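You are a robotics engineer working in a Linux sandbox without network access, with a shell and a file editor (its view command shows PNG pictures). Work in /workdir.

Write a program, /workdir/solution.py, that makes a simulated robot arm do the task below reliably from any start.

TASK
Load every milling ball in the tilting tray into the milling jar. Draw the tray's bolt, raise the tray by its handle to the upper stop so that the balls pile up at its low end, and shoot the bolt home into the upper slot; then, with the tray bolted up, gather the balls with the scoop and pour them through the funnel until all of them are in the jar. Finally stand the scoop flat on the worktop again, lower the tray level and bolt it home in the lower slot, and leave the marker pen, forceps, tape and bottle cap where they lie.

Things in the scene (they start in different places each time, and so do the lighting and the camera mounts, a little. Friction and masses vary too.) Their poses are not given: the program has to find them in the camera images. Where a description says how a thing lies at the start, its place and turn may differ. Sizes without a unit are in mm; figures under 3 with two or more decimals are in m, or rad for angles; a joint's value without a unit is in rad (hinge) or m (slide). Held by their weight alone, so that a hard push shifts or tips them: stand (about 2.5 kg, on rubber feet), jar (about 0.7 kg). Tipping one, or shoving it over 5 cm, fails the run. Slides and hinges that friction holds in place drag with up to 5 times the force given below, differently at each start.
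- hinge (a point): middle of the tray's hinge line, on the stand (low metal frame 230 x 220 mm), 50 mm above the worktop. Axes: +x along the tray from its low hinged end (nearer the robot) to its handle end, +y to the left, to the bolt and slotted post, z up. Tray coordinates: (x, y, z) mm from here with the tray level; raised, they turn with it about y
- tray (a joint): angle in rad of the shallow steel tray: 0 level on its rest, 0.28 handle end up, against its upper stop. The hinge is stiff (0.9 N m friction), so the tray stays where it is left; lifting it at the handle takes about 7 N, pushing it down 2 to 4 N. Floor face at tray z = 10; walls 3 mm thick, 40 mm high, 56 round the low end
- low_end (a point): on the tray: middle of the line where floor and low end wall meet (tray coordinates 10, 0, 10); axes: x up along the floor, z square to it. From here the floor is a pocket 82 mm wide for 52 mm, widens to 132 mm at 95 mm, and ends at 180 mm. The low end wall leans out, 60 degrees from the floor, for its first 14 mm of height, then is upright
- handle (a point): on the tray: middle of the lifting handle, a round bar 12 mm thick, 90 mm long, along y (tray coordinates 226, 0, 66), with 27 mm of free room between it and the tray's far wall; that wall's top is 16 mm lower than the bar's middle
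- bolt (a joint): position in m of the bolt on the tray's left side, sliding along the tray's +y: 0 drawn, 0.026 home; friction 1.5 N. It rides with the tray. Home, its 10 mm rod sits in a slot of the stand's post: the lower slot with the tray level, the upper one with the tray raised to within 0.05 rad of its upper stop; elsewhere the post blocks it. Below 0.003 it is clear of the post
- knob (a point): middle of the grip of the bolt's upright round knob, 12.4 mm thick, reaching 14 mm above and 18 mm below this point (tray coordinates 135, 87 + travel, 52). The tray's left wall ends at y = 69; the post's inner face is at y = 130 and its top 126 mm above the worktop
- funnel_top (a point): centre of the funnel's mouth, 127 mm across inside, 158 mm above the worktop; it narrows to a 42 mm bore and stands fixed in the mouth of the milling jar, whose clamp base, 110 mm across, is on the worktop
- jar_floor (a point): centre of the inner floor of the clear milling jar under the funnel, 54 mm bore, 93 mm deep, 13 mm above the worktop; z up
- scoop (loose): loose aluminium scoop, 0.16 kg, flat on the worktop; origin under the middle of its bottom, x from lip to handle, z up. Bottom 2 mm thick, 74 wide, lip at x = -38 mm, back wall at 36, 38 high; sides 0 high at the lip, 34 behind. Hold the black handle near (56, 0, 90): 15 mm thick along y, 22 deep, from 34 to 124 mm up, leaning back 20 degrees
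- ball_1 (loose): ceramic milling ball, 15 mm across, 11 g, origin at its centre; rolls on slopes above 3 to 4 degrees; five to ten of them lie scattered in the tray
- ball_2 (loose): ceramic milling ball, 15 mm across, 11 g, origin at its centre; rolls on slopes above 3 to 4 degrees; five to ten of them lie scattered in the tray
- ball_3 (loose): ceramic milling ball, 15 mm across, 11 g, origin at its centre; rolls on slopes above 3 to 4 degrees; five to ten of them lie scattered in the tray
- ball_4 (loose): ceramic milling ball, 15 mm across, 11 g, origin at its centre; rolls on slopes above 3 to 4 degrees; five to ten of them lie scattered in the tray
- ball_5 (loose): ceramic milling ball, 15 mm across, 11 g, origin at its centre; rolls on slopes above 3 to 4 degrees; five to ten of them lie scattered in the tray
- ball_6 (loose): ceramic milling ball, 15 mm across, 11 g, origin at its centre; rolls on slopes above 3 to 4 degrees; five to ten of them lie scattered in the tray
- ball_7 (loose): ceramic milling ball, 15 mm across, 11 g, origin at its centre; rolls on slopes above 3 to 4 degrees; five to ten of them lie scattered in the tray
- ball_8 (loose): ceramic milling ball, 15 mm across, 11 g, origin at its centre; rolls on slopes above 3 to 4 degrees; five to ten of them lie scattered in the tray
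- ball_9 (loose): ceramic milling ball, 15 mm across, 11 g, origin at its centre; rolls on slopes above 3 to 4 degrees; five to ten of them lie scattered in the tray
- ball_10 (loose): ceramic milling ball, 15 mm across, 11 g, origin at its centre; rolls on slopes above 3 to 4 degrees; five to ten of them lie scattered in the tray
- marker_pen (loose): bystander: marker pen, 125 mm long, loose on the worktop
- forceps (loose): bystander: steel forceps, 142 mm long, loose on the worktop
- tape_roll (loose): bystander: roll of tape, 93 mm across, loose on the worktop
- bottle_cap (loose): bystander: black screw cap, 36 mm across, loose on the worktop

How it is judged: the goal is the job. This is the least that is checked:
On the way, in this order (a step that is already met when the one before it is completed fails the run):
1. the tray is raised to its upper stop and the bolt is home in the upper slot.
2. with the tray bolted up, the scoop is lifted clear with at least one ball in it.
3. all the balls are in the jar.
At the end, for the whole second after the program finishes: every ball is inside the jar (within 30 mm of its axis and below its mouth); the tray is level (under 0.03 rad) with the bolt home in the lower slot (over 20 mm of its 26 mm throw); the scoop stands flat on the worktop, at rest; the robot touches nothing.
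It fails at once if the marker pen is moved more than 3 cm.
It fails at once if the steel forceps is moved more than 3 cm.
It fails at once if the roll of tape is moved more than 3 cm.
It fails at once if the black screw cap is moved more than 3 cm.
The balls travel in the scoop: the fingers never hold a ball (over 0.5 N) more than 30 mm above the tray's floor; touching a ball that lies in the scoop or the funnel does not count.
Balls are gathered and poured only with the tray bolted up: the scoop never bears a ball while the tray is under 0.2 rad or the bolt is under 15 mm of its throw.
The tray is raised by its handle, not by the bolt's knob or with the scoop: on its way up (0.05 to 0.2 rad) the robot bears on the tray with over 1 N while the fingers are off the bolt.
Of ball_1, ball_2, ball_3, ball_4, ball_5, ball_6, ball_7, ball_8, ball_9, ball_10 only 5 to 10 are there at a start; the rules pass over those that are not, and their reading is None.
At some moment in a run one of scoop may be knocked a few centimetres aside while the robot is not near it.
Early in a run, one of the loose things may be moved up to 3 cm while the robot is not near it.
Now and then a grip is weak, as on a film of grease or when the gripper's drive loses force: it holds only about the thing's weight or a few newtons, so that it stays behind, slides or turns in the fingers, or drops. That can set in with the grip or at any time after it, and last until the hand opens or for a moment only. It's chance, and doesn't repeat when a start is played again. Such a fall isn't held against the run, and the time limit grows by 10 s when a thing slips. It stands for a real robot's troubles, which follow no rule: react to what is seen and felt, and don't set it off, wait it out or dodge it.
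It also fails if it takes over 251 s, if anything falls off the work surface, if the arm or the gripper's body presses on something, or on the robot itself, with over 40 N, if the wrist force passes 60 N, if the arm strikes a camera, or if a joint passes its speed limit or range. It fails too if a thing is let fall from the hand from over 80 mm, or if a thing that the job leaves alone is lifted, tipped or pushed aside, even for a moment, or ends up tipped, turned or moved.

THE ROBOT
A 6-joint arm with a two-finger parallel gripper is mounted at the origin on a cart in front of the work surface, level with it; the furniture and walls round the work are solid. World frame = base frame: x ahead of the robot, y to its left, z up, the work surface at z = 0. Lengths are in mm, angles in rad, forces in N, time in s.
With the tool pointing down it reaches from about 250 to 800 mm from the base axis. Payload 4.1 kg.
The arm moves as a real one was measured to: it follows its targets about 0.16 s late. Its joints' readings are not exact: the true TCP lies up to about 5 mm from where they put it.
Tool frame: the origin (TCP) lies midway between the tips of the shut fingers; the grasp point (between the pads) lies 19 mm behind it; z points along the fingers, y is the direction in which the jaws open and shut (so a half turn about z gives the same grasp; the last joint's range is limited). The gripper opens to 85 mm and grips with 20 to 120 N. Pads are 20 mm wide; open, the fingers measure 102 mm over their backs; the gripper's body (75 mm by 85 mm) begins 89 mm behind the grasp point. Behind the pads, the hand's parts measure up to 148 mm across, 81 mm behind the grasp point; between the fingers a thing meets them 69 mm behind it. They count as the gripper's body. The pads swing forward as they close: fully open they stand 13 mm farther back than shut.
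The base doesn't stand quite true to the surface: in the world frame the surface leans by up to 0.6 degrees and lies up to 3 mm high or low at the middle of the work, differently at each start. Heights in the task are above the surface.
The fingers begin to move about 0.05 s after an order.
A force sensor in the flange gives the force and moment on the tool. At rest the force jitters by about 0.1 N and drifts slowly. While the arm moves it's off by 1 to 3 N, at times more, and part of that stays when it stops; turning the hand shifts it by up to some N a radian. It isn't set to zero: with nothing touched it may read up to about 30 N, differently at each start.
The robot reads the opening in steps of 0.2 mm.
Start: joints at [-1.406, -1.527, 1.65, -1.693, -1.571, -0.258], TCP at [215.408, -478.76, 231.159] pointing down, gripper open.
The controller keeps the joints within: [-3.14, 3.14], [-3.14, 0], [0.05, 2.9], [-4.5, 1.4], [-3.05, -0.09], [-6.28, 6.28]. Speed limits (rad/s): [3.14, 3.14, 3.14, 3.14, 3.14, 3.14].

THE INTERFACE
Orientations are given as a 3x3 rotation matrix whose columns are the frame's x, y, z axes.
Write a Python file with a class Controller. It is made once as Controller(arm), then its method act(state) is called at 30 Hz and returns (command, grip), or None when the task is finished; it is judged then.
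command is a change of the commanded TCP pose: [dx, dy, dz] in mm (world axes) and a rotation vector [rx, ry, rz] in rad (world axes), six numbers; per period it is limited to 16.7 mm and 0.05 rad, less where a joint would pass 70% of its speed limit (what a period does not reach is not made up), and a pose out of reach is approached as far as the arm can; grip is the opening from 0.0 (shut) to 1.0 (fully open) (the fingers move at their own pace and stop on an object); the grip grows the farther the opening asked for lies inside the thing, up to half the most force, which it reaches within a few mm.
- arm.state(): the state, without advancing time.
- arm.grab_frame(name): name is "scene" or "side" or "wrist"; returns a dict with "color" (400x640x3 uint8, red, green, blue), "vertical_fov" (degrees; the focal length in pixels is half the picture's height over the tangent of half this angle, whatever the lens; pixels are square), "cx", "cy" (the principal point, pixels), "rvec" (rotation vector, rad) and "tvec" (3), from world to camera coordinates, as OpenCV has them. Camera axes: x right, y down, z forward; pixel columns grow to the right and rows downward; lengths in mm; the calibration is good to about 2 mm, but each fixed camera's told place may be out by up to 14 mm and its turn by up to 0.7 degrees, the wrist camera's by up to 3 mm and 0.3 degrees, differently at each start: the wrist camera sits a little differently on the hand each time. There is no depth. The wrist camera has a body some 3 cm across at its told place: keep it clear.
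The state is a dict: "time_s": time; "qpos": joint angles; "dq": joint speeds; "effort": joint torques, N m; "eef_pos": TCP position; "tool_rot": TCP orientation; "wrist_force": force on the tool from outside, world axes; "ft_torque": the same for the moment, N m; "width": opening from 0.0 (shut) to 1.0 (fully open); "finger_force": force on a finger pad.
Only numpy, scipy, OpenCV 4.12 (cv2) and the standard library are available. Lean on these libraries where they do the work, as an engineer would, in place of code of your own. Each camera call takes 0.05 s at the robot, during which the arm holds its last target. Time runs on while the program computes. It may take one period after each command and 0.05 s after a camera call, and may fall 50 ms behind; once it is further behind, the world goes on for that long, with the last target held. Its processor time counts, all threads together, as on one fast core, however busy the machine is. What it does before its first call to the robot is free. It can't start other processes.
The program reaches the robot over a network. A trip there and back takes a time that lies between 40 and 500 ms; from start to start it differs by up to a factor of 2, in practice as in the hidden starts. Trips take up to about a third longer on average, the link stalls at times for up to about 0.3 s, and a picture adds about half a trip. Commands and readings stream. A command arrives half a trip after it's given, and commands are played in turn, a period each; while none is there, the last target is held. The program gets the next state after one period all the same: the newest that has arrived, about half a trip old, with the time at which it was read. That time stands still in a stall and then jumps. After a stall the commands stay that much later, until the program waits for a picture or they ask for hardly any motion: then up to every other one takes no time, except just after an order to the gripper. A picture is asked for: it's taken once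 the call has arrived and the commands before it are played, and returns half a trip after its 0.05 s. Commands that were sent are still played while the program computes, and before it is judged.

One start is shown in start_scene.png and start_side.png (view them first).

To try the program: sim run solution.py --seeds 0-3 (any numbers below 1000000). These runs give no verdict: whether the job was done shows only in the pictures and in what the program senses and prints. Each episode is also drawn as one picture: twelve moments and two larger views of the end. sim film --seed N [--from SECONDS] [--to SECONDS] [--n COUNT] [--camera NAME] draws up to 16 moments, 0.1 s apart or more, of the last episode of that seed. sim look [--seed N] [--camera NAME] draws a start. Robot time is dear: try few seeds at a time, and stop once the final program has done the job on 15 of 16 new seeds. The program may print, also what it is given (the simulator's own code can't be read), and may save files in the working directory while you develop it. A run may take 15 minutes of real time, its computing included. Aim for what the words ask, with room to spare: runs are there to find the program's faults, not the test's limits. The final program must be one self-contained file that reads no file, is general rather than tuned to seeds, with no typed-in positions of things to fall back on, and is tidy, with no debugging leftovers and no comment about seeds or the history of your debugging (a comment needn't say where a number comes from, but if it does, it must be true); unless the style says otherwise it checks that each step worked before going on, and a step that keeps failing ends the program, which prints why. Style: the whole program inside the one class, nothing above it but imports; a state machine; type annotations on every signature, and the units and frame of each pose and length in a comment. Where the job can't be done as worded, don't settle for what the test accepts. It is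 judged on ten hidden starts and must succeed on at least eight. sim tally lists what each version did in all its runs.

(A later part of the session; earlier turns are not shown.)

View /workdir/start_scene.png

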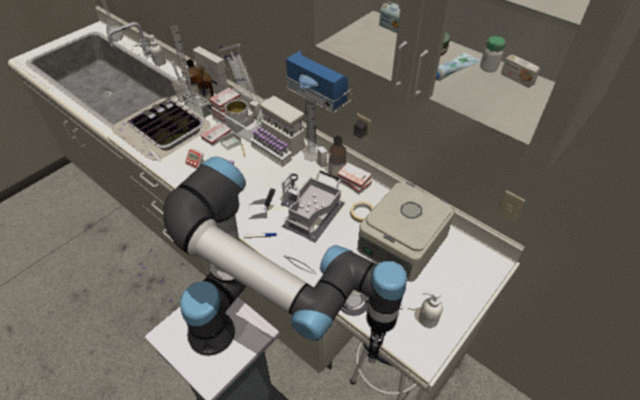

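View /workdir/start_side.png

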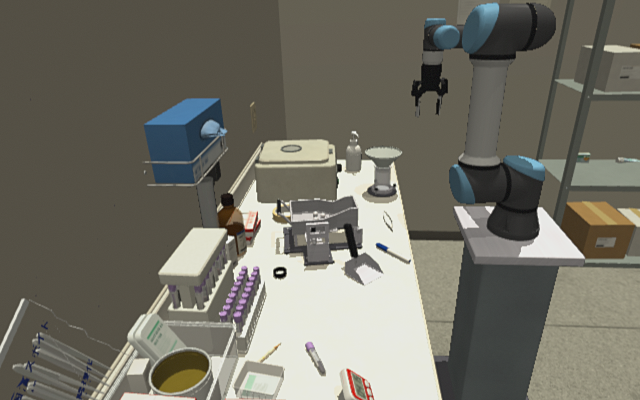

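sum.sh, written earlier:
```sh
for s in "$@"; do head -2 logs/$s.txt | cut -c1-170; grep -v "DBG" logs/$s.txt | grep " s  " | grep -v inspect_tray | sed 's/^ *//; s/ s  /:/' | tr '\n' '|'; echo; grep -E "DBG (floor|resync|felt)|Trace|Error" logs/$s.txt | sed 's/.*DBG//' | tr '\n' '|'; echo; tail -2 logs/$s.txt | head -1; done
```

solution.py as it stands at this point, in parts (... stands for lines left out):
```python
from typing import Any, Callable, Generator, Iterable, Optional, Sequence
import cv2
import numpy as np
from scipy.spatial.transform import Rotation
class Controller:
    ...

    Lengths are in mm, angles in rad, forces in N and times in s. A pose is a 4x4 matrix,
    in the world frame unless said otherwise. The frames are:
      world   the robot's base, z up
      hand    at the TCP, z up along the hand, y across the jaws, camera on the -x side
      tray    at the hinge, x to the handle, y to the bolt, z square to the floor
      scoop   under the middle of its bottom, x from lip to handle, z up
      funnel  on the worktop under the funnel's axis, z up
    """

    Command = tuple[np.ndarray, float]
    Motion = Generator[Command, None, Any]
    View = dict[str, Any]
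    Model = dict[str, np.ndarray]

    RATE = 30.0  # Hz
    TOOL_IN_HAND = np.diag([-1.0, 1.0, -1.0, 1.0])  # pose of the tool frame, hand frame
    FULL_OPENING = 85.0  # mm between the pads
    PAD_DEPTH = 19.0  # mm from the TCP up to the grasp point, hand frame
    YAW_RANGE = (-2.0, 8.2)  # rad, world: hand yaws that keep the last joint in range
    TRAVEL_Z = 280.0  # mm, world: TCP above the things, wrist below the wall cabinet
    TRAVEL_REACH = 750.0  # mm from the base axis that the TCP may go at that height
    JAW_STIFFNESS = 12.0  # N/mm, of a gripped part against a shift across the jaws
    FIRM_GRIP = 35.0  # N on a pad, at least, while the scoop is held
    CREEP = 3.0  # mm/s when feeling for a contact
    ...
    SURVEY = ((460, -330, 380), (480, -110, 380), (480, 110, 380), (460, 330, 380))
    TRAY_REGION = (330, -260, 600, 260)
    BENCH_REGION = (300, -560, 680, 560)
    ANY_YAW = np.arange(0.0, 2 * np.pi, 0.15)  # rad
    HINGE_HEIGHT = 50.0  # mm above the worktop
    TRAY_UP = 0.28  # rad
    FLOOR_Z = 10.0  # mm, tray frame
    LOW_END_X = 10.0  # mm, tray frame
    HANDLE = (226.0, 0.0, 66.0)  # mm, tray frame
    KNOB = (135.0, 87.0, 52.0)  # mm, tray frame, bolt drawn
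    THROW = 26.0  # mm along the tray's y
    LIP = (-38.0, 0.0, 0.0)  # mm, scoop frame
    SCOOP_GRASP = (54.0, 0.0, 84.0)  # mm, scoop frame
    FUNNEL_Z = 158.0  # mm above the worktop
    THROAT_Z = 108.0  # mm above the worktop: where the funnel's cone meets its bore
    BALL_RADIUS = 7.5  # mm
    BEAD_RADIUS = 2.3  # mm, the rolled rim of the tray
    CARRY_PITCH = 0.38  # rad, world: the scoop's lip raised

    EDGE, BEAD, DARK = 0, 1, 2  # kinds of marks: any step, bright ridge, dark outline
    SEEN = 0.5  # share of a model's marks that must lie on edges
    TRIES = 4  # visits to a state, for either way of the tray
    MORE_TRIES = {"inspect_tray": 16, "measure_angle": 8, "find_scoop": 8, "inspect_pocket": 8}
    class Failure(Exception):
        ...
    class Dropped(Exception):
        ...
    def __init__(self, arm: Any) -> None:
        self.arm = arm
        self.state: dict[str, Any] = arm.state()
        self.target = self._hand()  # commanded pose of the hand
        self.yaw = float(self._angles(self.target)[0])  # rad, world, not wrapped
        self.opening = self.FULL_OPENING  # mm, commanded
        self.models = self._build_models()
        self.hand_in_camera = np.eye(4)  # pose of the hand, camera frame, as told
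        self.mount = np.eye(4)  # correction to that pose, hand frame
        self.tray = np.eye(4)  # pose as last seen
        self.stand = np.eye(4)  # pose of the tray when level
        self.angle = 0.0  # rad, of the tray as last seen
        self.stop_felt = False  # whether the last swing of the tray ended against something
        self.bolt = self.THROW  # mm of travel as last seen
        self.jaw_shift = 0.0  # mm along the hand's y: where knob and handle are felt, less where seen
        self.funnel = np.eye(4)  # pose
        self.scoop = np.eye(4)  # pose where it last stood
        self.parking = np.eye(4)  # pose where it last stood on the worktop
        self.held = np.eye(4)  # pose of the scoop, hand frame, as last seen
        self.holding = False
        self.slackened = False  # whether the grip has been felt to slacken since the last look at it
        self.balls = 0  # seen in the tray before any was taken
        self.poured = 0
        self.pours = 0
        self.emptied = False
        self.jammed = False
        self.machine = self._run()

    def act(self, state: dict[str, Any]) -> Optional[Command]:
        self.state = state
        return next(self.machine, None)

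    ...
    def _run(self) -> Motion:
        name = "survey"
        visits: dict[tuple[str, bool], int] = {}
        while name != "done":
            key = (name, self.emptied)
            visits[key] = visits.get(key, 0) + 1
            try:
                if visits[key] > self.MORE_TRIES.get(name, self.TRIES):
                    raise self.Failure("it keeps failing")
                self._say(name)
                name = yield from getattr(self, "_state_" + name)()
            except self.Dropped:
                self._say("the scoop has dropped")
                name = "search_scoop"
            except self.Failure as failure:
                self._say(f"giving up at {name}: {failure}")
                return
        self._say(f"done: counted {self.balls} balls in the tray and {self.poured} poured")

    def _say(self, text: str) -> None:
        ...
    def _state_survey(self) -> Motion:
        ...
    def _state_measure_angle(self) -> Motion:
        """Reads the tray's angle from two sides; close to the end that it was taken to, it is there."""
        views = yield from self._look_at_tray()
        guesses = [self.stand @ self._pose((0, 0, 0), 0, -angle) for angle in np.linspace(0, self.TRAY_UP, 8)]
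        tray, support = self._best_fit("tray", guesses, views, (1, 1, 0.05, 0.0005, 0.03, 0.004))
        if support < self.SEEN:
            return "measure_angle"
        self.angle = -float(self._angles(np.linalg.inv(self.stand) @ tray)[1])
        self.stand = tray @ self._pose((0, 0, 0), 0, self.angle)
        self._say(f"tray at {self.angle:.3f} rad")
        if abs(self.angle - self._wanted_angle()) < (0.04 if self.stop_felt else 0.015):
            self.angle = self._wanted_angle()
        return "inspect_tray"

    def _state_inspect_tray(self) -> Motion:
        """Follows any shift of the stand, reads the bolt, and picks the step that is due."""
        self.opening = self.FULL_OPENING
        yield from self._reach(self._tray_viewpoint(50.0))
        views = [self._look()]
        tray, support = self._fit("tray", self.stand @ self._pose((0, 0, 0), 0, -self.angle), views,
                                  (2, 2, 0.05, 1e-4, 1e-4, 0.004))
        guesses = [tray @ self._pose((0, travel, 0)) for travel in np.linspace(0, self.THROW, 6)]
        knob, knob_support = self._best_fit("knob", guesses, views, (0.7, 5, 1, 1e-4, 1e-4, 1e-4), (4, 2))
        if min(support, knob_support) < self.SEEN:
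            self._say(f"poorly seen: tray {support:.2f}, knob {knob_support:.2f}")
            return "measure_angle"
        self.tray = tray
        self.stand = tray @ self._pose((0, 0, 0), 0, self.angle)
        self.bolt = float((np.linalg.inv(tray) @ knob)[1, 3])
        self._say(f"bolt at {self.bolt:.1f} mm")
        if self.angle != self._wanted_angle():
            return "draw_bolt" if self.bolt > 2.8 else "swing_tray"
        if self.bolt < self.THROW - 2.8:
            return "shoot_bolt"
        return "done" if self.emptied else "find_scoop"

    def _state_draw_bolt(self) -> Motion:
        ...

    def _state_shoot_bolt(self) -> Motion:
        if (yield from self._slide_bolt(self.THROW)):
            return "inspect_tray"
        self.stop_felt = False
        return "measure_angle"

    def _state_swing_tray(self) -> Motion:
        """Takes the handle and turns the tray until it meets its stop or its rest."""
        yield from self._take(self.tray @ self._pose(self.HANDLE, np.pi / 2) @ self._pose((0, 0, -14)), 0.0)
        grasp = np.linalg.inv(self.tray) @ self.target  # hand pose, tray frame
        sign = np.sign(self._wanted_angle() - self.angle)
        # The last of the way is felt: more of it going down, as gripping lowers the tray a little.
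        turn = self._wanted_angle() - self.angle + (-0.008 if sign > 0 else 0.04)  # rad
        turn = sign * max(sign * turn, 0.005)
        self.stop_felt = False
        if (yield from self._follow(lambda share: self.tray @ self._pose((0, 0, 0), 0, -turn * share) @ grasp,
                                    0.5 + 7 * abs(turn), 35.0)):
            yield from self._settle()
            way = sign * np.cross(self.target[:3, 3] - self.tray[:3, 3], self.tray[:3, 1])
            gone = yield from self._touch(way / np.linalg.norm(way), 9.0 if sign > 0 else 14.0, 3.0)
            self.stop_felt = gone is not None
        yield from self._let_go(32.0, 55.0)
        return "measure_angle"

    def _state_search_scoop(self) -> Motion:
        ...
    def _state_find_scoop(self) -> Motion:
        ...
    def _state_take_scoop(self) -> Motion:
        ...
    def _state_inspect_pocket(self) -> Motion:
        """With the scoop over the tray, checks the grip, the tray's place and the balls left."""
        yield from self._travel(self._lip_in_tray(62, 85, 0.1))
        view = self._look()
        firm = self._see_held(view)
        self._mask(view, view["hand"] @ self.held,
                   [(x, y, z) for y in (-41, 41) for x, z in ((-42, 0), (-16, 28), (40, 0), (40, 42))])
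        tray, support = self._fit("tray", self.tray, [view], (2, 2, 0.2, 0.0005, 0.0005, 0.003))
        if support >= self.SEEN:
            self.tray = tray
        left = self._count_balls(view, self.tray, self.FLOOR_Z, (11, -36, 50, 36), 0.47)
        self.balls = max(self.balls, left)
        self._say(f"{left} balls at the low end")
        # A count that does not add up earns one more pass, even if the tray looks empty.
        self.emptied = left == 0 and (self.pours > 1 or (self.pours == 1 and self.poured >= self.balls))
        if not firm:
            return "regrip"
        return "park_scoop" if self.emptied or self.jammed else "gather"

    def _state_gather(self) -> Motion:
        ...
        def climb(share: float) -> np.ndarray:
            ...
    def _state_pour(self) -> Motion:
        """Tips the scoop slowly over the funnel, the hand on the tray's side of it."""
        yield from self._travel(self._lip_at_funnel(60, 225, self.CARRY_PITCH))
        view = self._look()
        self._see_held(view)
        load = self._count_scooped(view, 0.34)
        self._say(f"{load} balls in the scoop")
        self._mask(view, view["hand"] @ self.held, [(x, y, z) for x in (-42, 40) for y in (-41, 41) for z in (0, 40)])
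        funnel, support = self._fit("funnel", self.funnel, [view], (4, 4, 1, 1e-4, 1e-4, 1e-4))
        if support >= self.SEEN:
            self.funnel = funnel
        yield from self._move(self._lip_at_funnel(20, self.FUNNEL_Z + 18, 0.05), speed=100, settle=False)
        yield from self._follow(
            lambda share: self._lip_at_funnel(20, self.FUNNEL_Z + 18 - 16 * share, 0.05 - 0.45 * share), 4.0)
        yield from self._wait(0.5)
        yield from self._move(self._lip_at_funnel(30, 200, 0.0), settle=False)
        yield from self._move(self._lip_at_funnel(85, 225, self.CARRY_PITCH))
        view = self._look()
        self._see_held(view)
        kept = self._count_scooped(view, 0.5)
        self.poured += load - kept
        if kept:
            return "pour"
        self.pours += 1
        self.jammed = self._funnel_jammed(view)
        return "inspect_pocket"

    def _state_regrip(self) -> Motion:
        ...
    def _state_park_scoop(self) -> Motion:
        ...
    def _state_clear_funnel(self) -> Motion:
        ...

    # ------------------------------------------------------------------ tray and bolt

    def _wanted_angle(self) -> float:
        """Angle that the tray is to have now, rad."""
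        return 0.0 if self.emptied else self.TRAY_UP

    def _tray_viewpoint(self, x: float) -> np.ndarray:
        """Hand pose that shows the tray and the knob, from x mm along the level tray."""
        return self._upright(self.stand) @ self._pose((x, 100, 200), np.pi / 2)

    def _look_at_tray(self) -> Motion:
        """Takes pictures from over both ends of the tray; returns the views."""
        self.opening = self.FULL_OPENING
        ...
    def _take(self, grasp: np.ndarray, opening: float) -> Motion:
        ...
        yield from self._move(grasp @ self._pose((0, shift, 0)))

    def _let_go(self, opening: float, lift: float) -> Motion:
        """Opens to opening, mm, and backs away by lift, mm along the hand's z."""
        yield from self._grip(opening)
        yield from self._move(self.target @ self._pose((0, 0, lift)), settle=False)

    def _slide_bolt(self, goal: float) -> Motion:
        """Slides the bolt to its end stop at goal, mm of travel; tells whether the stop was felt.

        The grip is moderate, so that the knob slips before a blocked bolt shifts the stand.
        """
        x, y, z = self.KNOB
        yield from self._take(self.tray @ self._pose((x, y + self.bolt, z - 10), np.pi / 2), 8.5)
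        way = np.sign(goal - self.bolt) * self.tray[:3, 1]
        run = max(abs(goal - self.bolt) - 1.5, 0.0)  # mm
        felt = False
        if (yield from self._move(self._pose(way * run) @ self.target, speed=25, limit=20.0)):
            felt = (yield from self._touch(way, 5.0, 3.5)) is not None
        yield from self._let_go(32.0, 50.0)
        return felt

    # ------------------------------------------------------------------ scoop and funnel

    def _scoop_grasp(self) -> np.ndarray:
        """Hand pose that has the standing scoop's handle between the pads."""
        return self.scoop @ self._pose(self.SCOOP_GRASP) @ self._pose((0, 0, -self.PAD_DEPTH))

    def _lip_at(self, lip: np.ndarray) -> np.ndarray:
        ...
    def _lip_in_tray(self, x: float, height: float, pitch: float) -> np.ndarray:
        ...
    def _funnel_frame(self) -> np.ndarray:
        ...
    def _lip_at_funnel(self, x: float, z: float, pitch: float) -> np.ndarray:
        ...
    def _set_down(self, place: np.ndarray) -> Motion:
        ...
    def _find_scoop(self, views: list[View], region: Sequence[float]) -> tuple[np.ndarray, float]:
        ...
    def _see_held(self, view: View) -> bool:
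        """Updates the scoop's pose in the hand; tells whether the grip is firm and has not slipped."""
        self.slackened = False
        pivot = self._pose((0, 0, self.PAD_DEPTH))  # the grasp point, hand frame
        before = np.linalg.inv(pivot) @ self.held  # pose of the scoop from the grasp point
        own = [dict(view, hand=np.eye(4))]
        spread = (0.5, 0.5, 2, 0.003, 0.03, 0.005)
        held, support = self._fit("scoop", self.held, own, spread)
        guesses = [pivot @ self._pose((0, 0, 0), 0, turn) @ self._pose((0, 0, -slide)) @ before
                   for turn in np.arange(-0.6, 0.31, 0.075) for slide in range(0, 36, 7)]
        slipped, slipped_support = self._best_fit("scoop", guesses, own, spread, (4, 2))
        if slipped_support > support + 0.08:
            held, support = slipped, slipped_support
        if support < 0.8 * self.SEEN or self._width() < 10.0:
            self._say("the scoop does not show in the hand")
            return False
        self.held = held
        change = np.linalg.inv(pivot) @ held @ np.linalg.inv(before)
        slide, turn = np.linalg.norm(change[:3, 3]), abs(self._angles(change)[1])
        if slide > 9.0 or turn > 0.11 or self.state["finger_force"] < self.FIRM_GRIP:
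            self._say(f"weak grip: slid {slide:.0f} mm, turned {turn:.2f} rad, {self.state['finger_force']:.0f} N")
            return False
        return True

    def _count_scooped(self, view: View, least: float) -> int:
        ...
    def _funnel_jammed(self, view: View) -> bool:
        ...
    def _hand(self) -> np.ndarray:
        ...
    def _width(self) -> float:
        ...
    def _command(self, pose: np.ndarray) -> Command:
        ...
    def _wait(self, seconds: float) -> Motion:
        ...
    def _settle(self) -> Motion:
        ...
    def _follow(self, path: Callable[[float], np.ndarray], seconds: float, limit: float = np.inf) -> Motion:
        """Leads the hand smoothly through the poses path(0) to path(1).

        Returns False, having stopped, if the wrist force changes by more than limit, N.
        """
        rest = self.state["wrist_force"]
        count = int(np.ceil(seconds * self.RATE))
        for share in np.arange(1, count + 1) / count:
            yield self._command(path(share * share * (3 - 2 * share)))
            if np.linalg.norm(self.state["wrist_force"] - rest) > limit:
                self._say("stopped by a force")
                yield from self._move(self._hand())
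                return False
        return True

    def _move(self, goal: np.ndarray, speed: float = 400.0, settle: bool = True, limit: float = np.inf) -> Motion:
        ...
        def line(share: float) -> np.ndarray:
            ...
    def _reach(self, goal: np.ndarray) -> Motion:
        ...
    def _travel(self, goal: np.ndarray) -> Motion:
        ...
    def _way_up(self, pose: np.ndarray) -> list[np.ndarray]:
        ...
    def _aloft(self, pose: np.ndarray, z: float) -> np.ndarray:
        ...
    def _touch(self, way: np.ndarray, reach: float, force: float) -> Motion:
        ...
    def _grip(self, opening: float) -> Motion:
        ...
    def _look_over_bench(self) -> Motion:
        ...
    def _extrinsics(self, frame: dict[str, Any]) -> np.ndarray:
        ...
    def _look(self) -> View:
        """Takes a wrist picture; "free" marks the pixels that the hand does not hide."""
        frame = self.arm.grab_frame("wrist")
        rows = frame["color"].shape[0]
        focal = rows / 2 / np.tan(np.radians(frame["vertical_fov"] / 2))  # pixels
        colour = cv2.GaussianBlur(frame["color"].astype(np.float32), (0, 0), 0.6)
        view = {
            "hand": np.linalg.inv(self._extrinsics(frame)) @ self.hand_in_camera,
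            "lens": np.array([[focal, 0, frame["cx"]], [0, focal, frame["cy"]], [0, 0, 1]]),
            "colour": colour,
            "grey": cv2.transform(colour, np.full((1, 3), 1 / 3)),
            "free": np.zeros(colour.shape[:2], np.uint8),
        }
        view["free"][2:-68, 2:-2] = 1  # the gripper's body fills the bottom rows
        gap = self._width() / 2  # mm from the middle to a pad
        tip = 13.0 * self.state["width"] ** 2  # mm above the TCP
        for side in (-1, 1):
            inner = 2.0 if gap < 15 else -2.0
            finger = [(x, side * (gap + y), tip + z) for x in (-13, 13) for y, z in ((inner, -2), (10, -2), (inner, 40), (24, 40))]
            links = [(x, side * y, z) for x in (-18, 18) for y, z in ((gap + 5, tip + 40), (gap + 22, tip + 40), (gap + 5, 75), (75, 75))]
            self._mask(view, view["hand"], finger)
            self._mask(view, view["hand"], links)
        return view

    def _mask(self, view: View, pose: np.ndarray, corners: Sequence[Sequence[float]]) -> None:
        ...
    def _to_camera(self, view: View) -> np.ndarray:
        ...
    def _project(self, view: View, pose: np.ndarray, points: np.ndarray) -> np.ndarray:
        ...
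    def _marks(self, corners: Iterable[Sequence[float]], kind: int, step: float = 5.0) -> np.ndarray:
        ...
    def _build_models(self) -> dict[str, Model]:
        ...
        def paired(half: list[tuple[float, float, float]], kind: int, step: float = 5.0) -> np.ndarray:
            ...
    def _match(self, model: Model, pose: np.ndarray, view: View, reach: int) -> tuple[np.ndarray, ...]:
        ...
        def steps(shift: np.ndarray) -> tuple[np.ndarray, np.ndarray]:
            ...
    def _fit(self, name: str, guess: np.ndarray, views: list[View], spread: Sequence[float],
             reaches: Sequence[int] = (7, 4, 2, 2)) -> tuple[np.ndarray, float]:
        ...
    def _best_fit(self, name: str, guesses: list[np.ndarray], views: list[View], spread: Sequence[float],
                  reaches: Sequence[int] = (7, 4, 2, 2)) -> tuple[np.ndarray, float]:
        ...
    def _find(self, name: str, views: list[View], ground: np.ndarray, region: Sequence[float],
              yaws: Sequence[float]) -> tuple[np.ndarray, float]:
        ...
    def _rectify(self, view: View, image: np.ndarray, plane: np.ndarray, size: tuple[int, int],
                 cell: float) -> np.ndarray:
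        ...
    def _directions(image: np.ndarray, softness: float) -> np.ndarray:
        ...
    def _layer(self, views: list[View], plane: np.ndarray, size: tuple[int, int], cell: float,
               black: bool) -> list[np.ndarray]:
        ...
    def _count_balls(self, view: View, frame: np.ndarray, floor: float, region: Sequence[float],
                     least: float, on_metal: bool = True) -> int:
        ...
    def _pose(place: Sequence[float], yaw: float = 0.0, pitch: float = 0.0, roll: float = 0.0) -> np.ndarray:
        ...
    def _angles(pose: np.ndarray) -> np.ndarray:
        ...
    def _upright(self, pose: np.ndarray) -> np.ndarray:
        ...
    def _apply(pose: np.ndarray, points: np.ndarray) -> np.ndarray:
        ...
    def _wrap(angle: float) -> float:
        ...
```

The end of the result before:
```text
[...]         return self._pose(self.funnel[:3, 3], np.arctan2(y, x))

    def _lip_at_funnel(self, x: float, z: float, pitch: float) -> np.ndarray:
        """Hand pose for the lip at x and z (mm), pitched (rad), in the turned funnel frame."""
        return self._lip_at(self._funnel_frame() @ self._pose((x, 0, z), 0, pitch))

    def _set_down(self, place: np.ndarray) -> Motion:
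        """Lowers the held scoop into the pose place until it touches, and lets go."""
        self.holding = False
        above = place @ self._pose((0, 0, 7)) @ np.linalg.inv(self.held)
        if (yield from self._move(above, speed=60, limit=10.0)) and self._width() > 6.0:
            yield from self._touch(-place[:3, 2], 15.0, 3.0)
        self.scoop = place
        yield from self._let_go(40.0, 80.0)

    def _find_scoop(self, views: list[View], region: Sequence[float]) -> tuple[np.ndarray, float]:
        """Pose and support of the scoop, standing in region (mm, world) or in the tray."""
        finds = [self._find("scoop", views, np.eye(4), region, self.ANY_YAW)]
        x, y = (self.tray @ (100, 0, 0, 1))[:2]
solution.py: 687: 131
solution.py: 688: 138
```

```bash
cd /workdir; python3 - <<'E'
s=open('solution.py').read()
def rep(a,b):
    global s
    assert s.count(a)==1,(s.count(a),a)
    s=s.replace(a,b)
def between(a,b,new):
    global s
    i=s.index(a);j=s.index(b,i);s=s[:i]+new+s[j:]
i=s.index('''        self.opening = self.FULL_OPENING
        yield from self._reach(self._tray_viewpoint(50.0))''');j=s.index("        if self.angle != self._wanted_angle():")
body=s[i:j].replace('return "measure_angle"','return False')+"        return True\n"
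between("    def _state_inspect_tray","    def _state_swing_tray",'''    def _state_inspect_tray(self) -> Motion:
        return self._step_due() if (yield from self._read_tray()) else "measure_angle"

    def _state_draw_bolt(self) -> Motion:
        yield from self._slide_bolt(0.0)
        return "inspect_tray"

    def _state_shoot_bolt(self) -> Motion:
        """Shoots the bolt; if it does not go home, the tray may not be at its end after all."""
        yield from self._slide_bolt(self.THROW)
        if (yield from self._read_tray()) and self.bolt > self.THROW - self.BOLT_PLAY:
            return self._step_due()
        self.stop_felt = False
        return "measure_angle"

''')
rep("    def _tray_viewpoint",'''    def _step_due(self) -> str:
        """The state that the tray's angle and the bolt call for."""
        if self.angle != self._wanted_angle():
            return "draw_bolt" if self.bolt > self.BOLT_PLAY else "swing_tray"
        if self.bolt <= self.THROW - self.BOLT_PLAY:
            return "shoot_bolt"
        return "done" if self.emptied else "find_scoop"

    def _read_tray(self) -> Motion:
        """Follows any shift of the stand and reads the bolt; tells whether both were well seen."""
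'''+body+"\n    def _tray_viewpoint")
between("    def _slide_bolt","    # ------------------------------------------------------------------ scoop and",'''    def _slide_bolt(self, goal: float) -> Motion:
        """Slides the bolt to its end stop at goal, mm of travel.

        The first try grips moderately, so that the knob slips before a blocked bolt shifts the stand.
        """
        x, y, z = self.KNOB
        grasp = self.tray @ self._pose((x, y + self.bolt, z - 10), np.pi / 2)
        yield from self._take(grasp, 8.5 if self.visit == 1 else 0.0)
        way = np.sign(goal - self.bolt) * self.tray[:3, 1]
        run = max(abs(goal - self.bolt) - 1.5, 0.0)  # mm
        if (yield from self._move(self._pose(way * run) @ self.target, speed=25, limit=20.0)):
            yield from self._touch(way, 5.0, 3.5)
        yield from self._let_go(32.0, 50.0)

''')
rep("    LIP = (","    BOLT_PLAY = 2.8  # mm from either end within which the bolt counts as drawn or home\n    LIP = (")
rep("            visits[key] = visits.get(key, 0) + 1\n","            self.visit = visits[key] = visits.get(key, 0) + 1\n")
rep("if visits[key] > self.MORE","if self.visit > self.MORE")
rep("else 0.015)","else 0.02)")
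between("        self.balls = 0","        self.machine",'''        self.balls = 0  # most balls seen at the tray's low end
        self.poured = 0  # balls seen to leave the scoop over the funnel
        self.pours = 0
        self.emptied = False  # whether the tray has been found empty
        self.jammed = False  # whether balls have been seen in the funnel
        self.visit = 0  # how often the present state has been entered
''')
rep("# mm along the hand's y: where knob and handle are felt, less where seen","# mm along the hand's y, from where knob and handle are seen to where felt")
between("            finger = [(x, side","            self._mask(view, view[\"hand\"], finger)",'''            finger = [(x, side * (gap + y), tip + z) for x in (-13, 13)  # corners, mm, hand frame
                      for y, z in ((inner, -2), (10, -2), (inner, 40), (24, 40))]
            links = [(x, side * y, z) for x in (-18, 18)
                     for y, z in ((gap + 5, tip + 40), (gap + 22, tip + 40), (gap + 5, 75), (75, 75))]
''')
rep('''        self._mask(view, view["hand"] @ self.held,
                   [(x, y, z) for y in (-41, 41) for x, z in ((-42, 0), (-16, 28), (40, 0), (40, 42))])
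''','''        self._mask(view, view["hand"] @ self.held, self.SCOOP_CORNERS)
''')
rep('''[(x, y, z) for x in (-42, 40) for y in (-41, 41) for z in (0, 40)])''','''self.SCOOP_CORNERS)''')
rep("    FUNNEL_Z =","    # Corners (mm, scoop frame) of a body that holds the scoop's pan.\n    SCOOP_CORNERS = [(x, y, z) for y in (-41, 41) for x, z in ((-42, 0), (-16, 28), (40, 0), (40, 42))]\n    FUNNEL_Z =")
rep('''      funnel  on the worktop under the funnel's axis, z up
''','''      funnel  on the worktop under the funnel's axis, z up
    In a chain such as self.tray @ self._pose(place), the place is in mm in the frame to its left;
    with nothing to its left it is in the world frame.
''')
open('solution.py','w').write(s)
E
awk 'length>120' solution.py; grep -n "DBG\|seed" solution.py; python3 -m pyflakes solution.py 2>/dev/null
cat > fin.sh <<'E'
printf "%s\n" "$@" | xargs -P 4 -I{} sh -c 'sim run solution.py --seeds {} > logs/{}.txt 2>&1'
bash sum.sh "$@"
E
bash fin.sh 101 102 103 104
```

```text
seed 101: ran (148.52 s, 1.79 s of it while the program computed)
  peaks (forces smoothed over 0.04 s; joint_speed as a share of its limit): {'wrist_N': 16.8, 'joint_speed': 0.59}
0.0:survey|16.7:bolt at 26.4 mm|16.7:draw_bolt|25.9:bolt at 1.1 mm|25.9:swing_tray|35.6:measure_angle|38.4:tray at 0.290 rad|39.1:bolt at 0.6 mm|39.1:shoot_bolt|48.5:bolt at 26.7 mm|48.5:find_scoop|54.5:the scoop has moved|54.5:find_scoop|59.8:take_scoop|63.4:inspect_pocket|68.5:6 balls at the low end|68.5:gather|82.8:pour|86.7:6 balls in the scoop|94.3:inspect_pocket|97.9:0 balls at the low end|97.9:park_scoop|113.8:bolt at 26.8 mm|113.8:draw_bolt|122.7:bolt at 0.5 mm|122.7:swing_tray|133.8:measure_angle|136.7:tray at 0.010 rad|137.3:bolt at 1.2 mm|137.3:shoot_bolt|146.9:bolt at 27.4 mm|146.9:done: counted 6 balls in the tray and 6 poured|

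seed 101 drawn, picture: /workdir/pics/film_35_101.png
seed 102: stopped at 100.30 s: the force at the wrist passed 60 N (100.3 s, 1.6 s of it while the program computed)
  peaks (forces smoothed over 0.04 s; joint_speed as a share of its limit): {'wrist_N': 62.73, 'joint_speed': 0.61}
0.0:survey|17.1:bolt at 24.2 mm|17.1:draw_bolt|26.4:bolt at 0.8 mm|26.4:swing_tray|36.0:measure_angle|38.8:tray at 0.281 rad|39.5:bolt at 0.2 mm|39.5:shoot_bolt|49.3:bolt at 27.2 mm|49.3:find_scoop|56.4:take_scoop|60.0:inspect_pocket|65.3:7 balls at the low end|65.3:gather|79.4:pour|83.6:10 balls in the scoop|91.2:inspect_pocket|95.2:0 balls at the low end|95.2:park_scoop|

seed 102 drawn, picture: /workdir/pics/film_38_102.png
seed 103: ran (148.78 s, 1.77 s of it while the program computed)
  peaks (forces smoothed over 0.04 s; joint_speed as a share of its limit): {'wrist_N': 16.0, 'joint_speed': 0.51}
0.0:survey|16.8:bolt at 23.4 mm|16.8:draw_bolt|25.9:bolt at 0.6 mm|25.9:swing_tray|35.6:measure_angle|38.4:tray at 0.287 rad|39.0:bolt at 0.3 mm|39.0:shoot_bolt|48.4:bolt at 26.2 mm|48.4:find_scoop|54.2:the scoop has moved|54.2:find_scoop|59.5:take_scoop|63.0:inspect_pocket|68.7:7 balls at the low end|68.7:gather|82.8:pour|86.8:7 balls in the scoop|94.3:inspect_pocket|98.1:0 balls at the low end|98.1:park_scoop|113.8:bolt at 26.1 mm|113.8:draw_bolt|123.0:bolt at 0.2 mm|123.0:swing_tray|134.2:measure_angle|137.1:tray at 0.009 rad|137.6:bolt at 0.6 mm|137.6:shoot_bolt|147.2:bolt at 26.9 mm|147.2:done: counted 7 balls in the tray and 7 poured|

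seed 103 drawn, picture: /workdir/pics/film_37_103.png
seed 104: ran (154.27 s, 1.84 s of it while the program computed)
  peaks (forces smoothed over 0.04 s; joint_speed as a share of its limit): {'wrist_N': 14.79, 'joint_speed': 0.51}
0.0:survey|17.9:bolt at 24.0 mm|17.9:draw_bolt|27.3:bolt at 0.7 mm|27.3:swing_tray|37.5:measure_angle|40.5:tray at 0.283 rad|41.1:bolt at 0.5 mm|41.1:shoot_bolt|51.0:bolt at 26.8 mm|51.0:find_scoop|57.9:the scoop has moved|57.9:find_scoop|63.7:take_scoop|67.6:inspect_pocket|72.4:6 balls at the low end|72.4:gather|86.7:pour|90.2:7 balls in the scoop|97.9:inspect_pocket|101.3:0 balls at the low end|101.3:park_scoop|118.1:bolt at 26.3 mm|118.1:draw_bolt|127.6:bolt at 0.2 mm|127.6:swing_tray|138.6:measure_angle|141.7:tray at 0.005 rad|142.5:bolt at 0.8 mm|142.5:shoot_bolt|152.5:bolt at 27.0 mm|152.5:done: counted 6 balls in the tray and 7 poured|

seed 104 drawn, picture: /workdir/pics/film_36_104.png
```

```bash
cd /workdir; sim film --seed 102 --from 97.5 --to 100.3 --n 12 --camera wrist; sim film --seed 102 --from 50 --to 62 --n 12 --camera wrist; ls -t pics | head -3
```

View /workdir/pics/film_38_102.png

```text
picture: /workdir/pics/part_0_102.png
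picture: /workdir/pics/part_1_102.png
part_1_102.png
part_0_102.png
film_36_104.png
```

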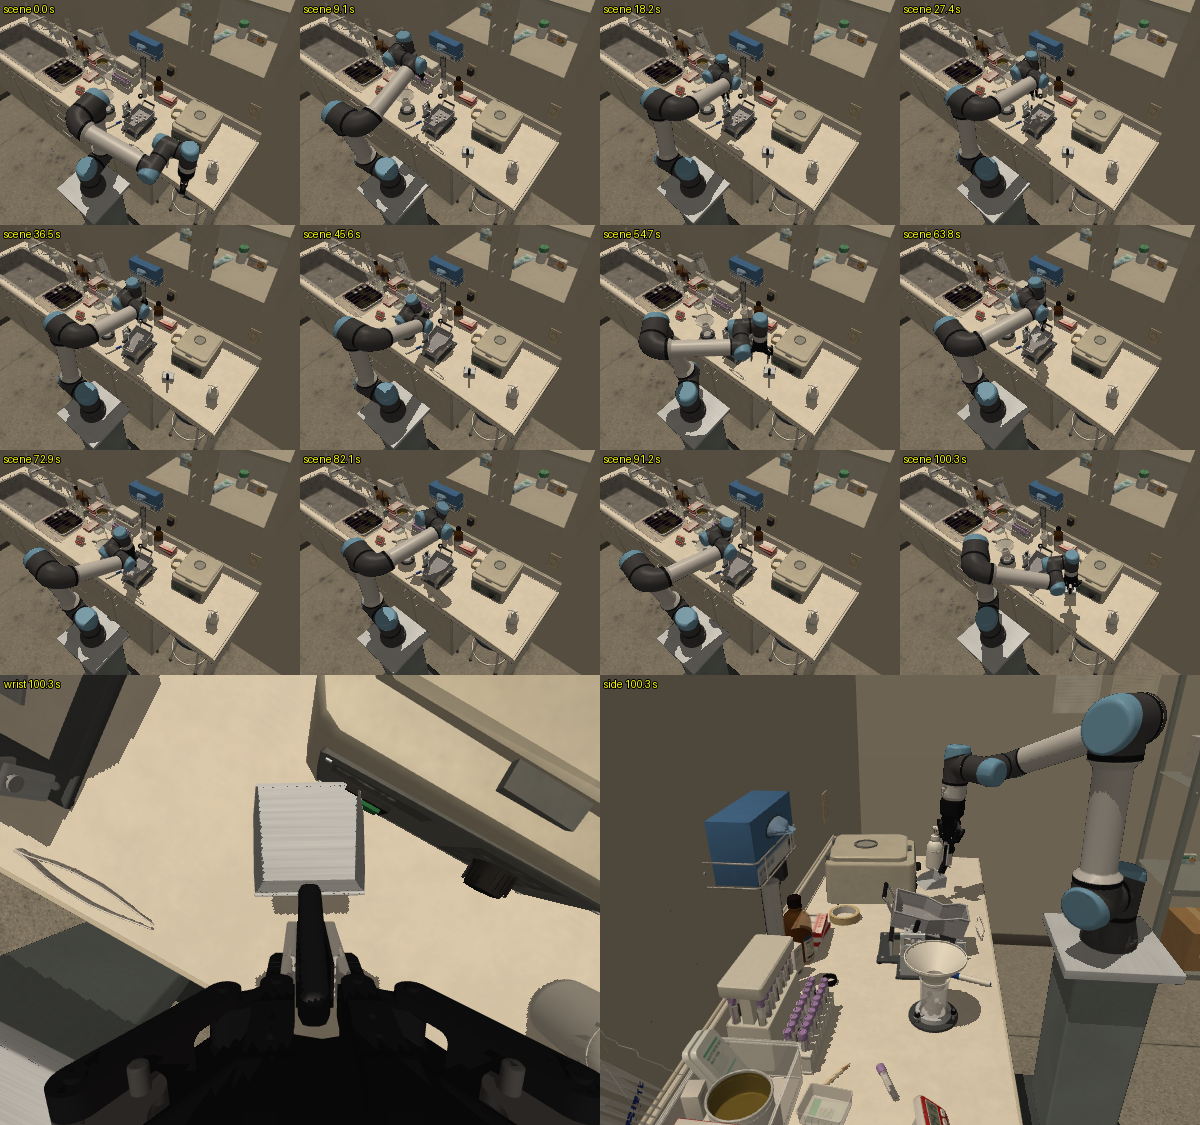

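View /workdir/pics/part_0_102.png

View /workdir/pics/part_1_102.png

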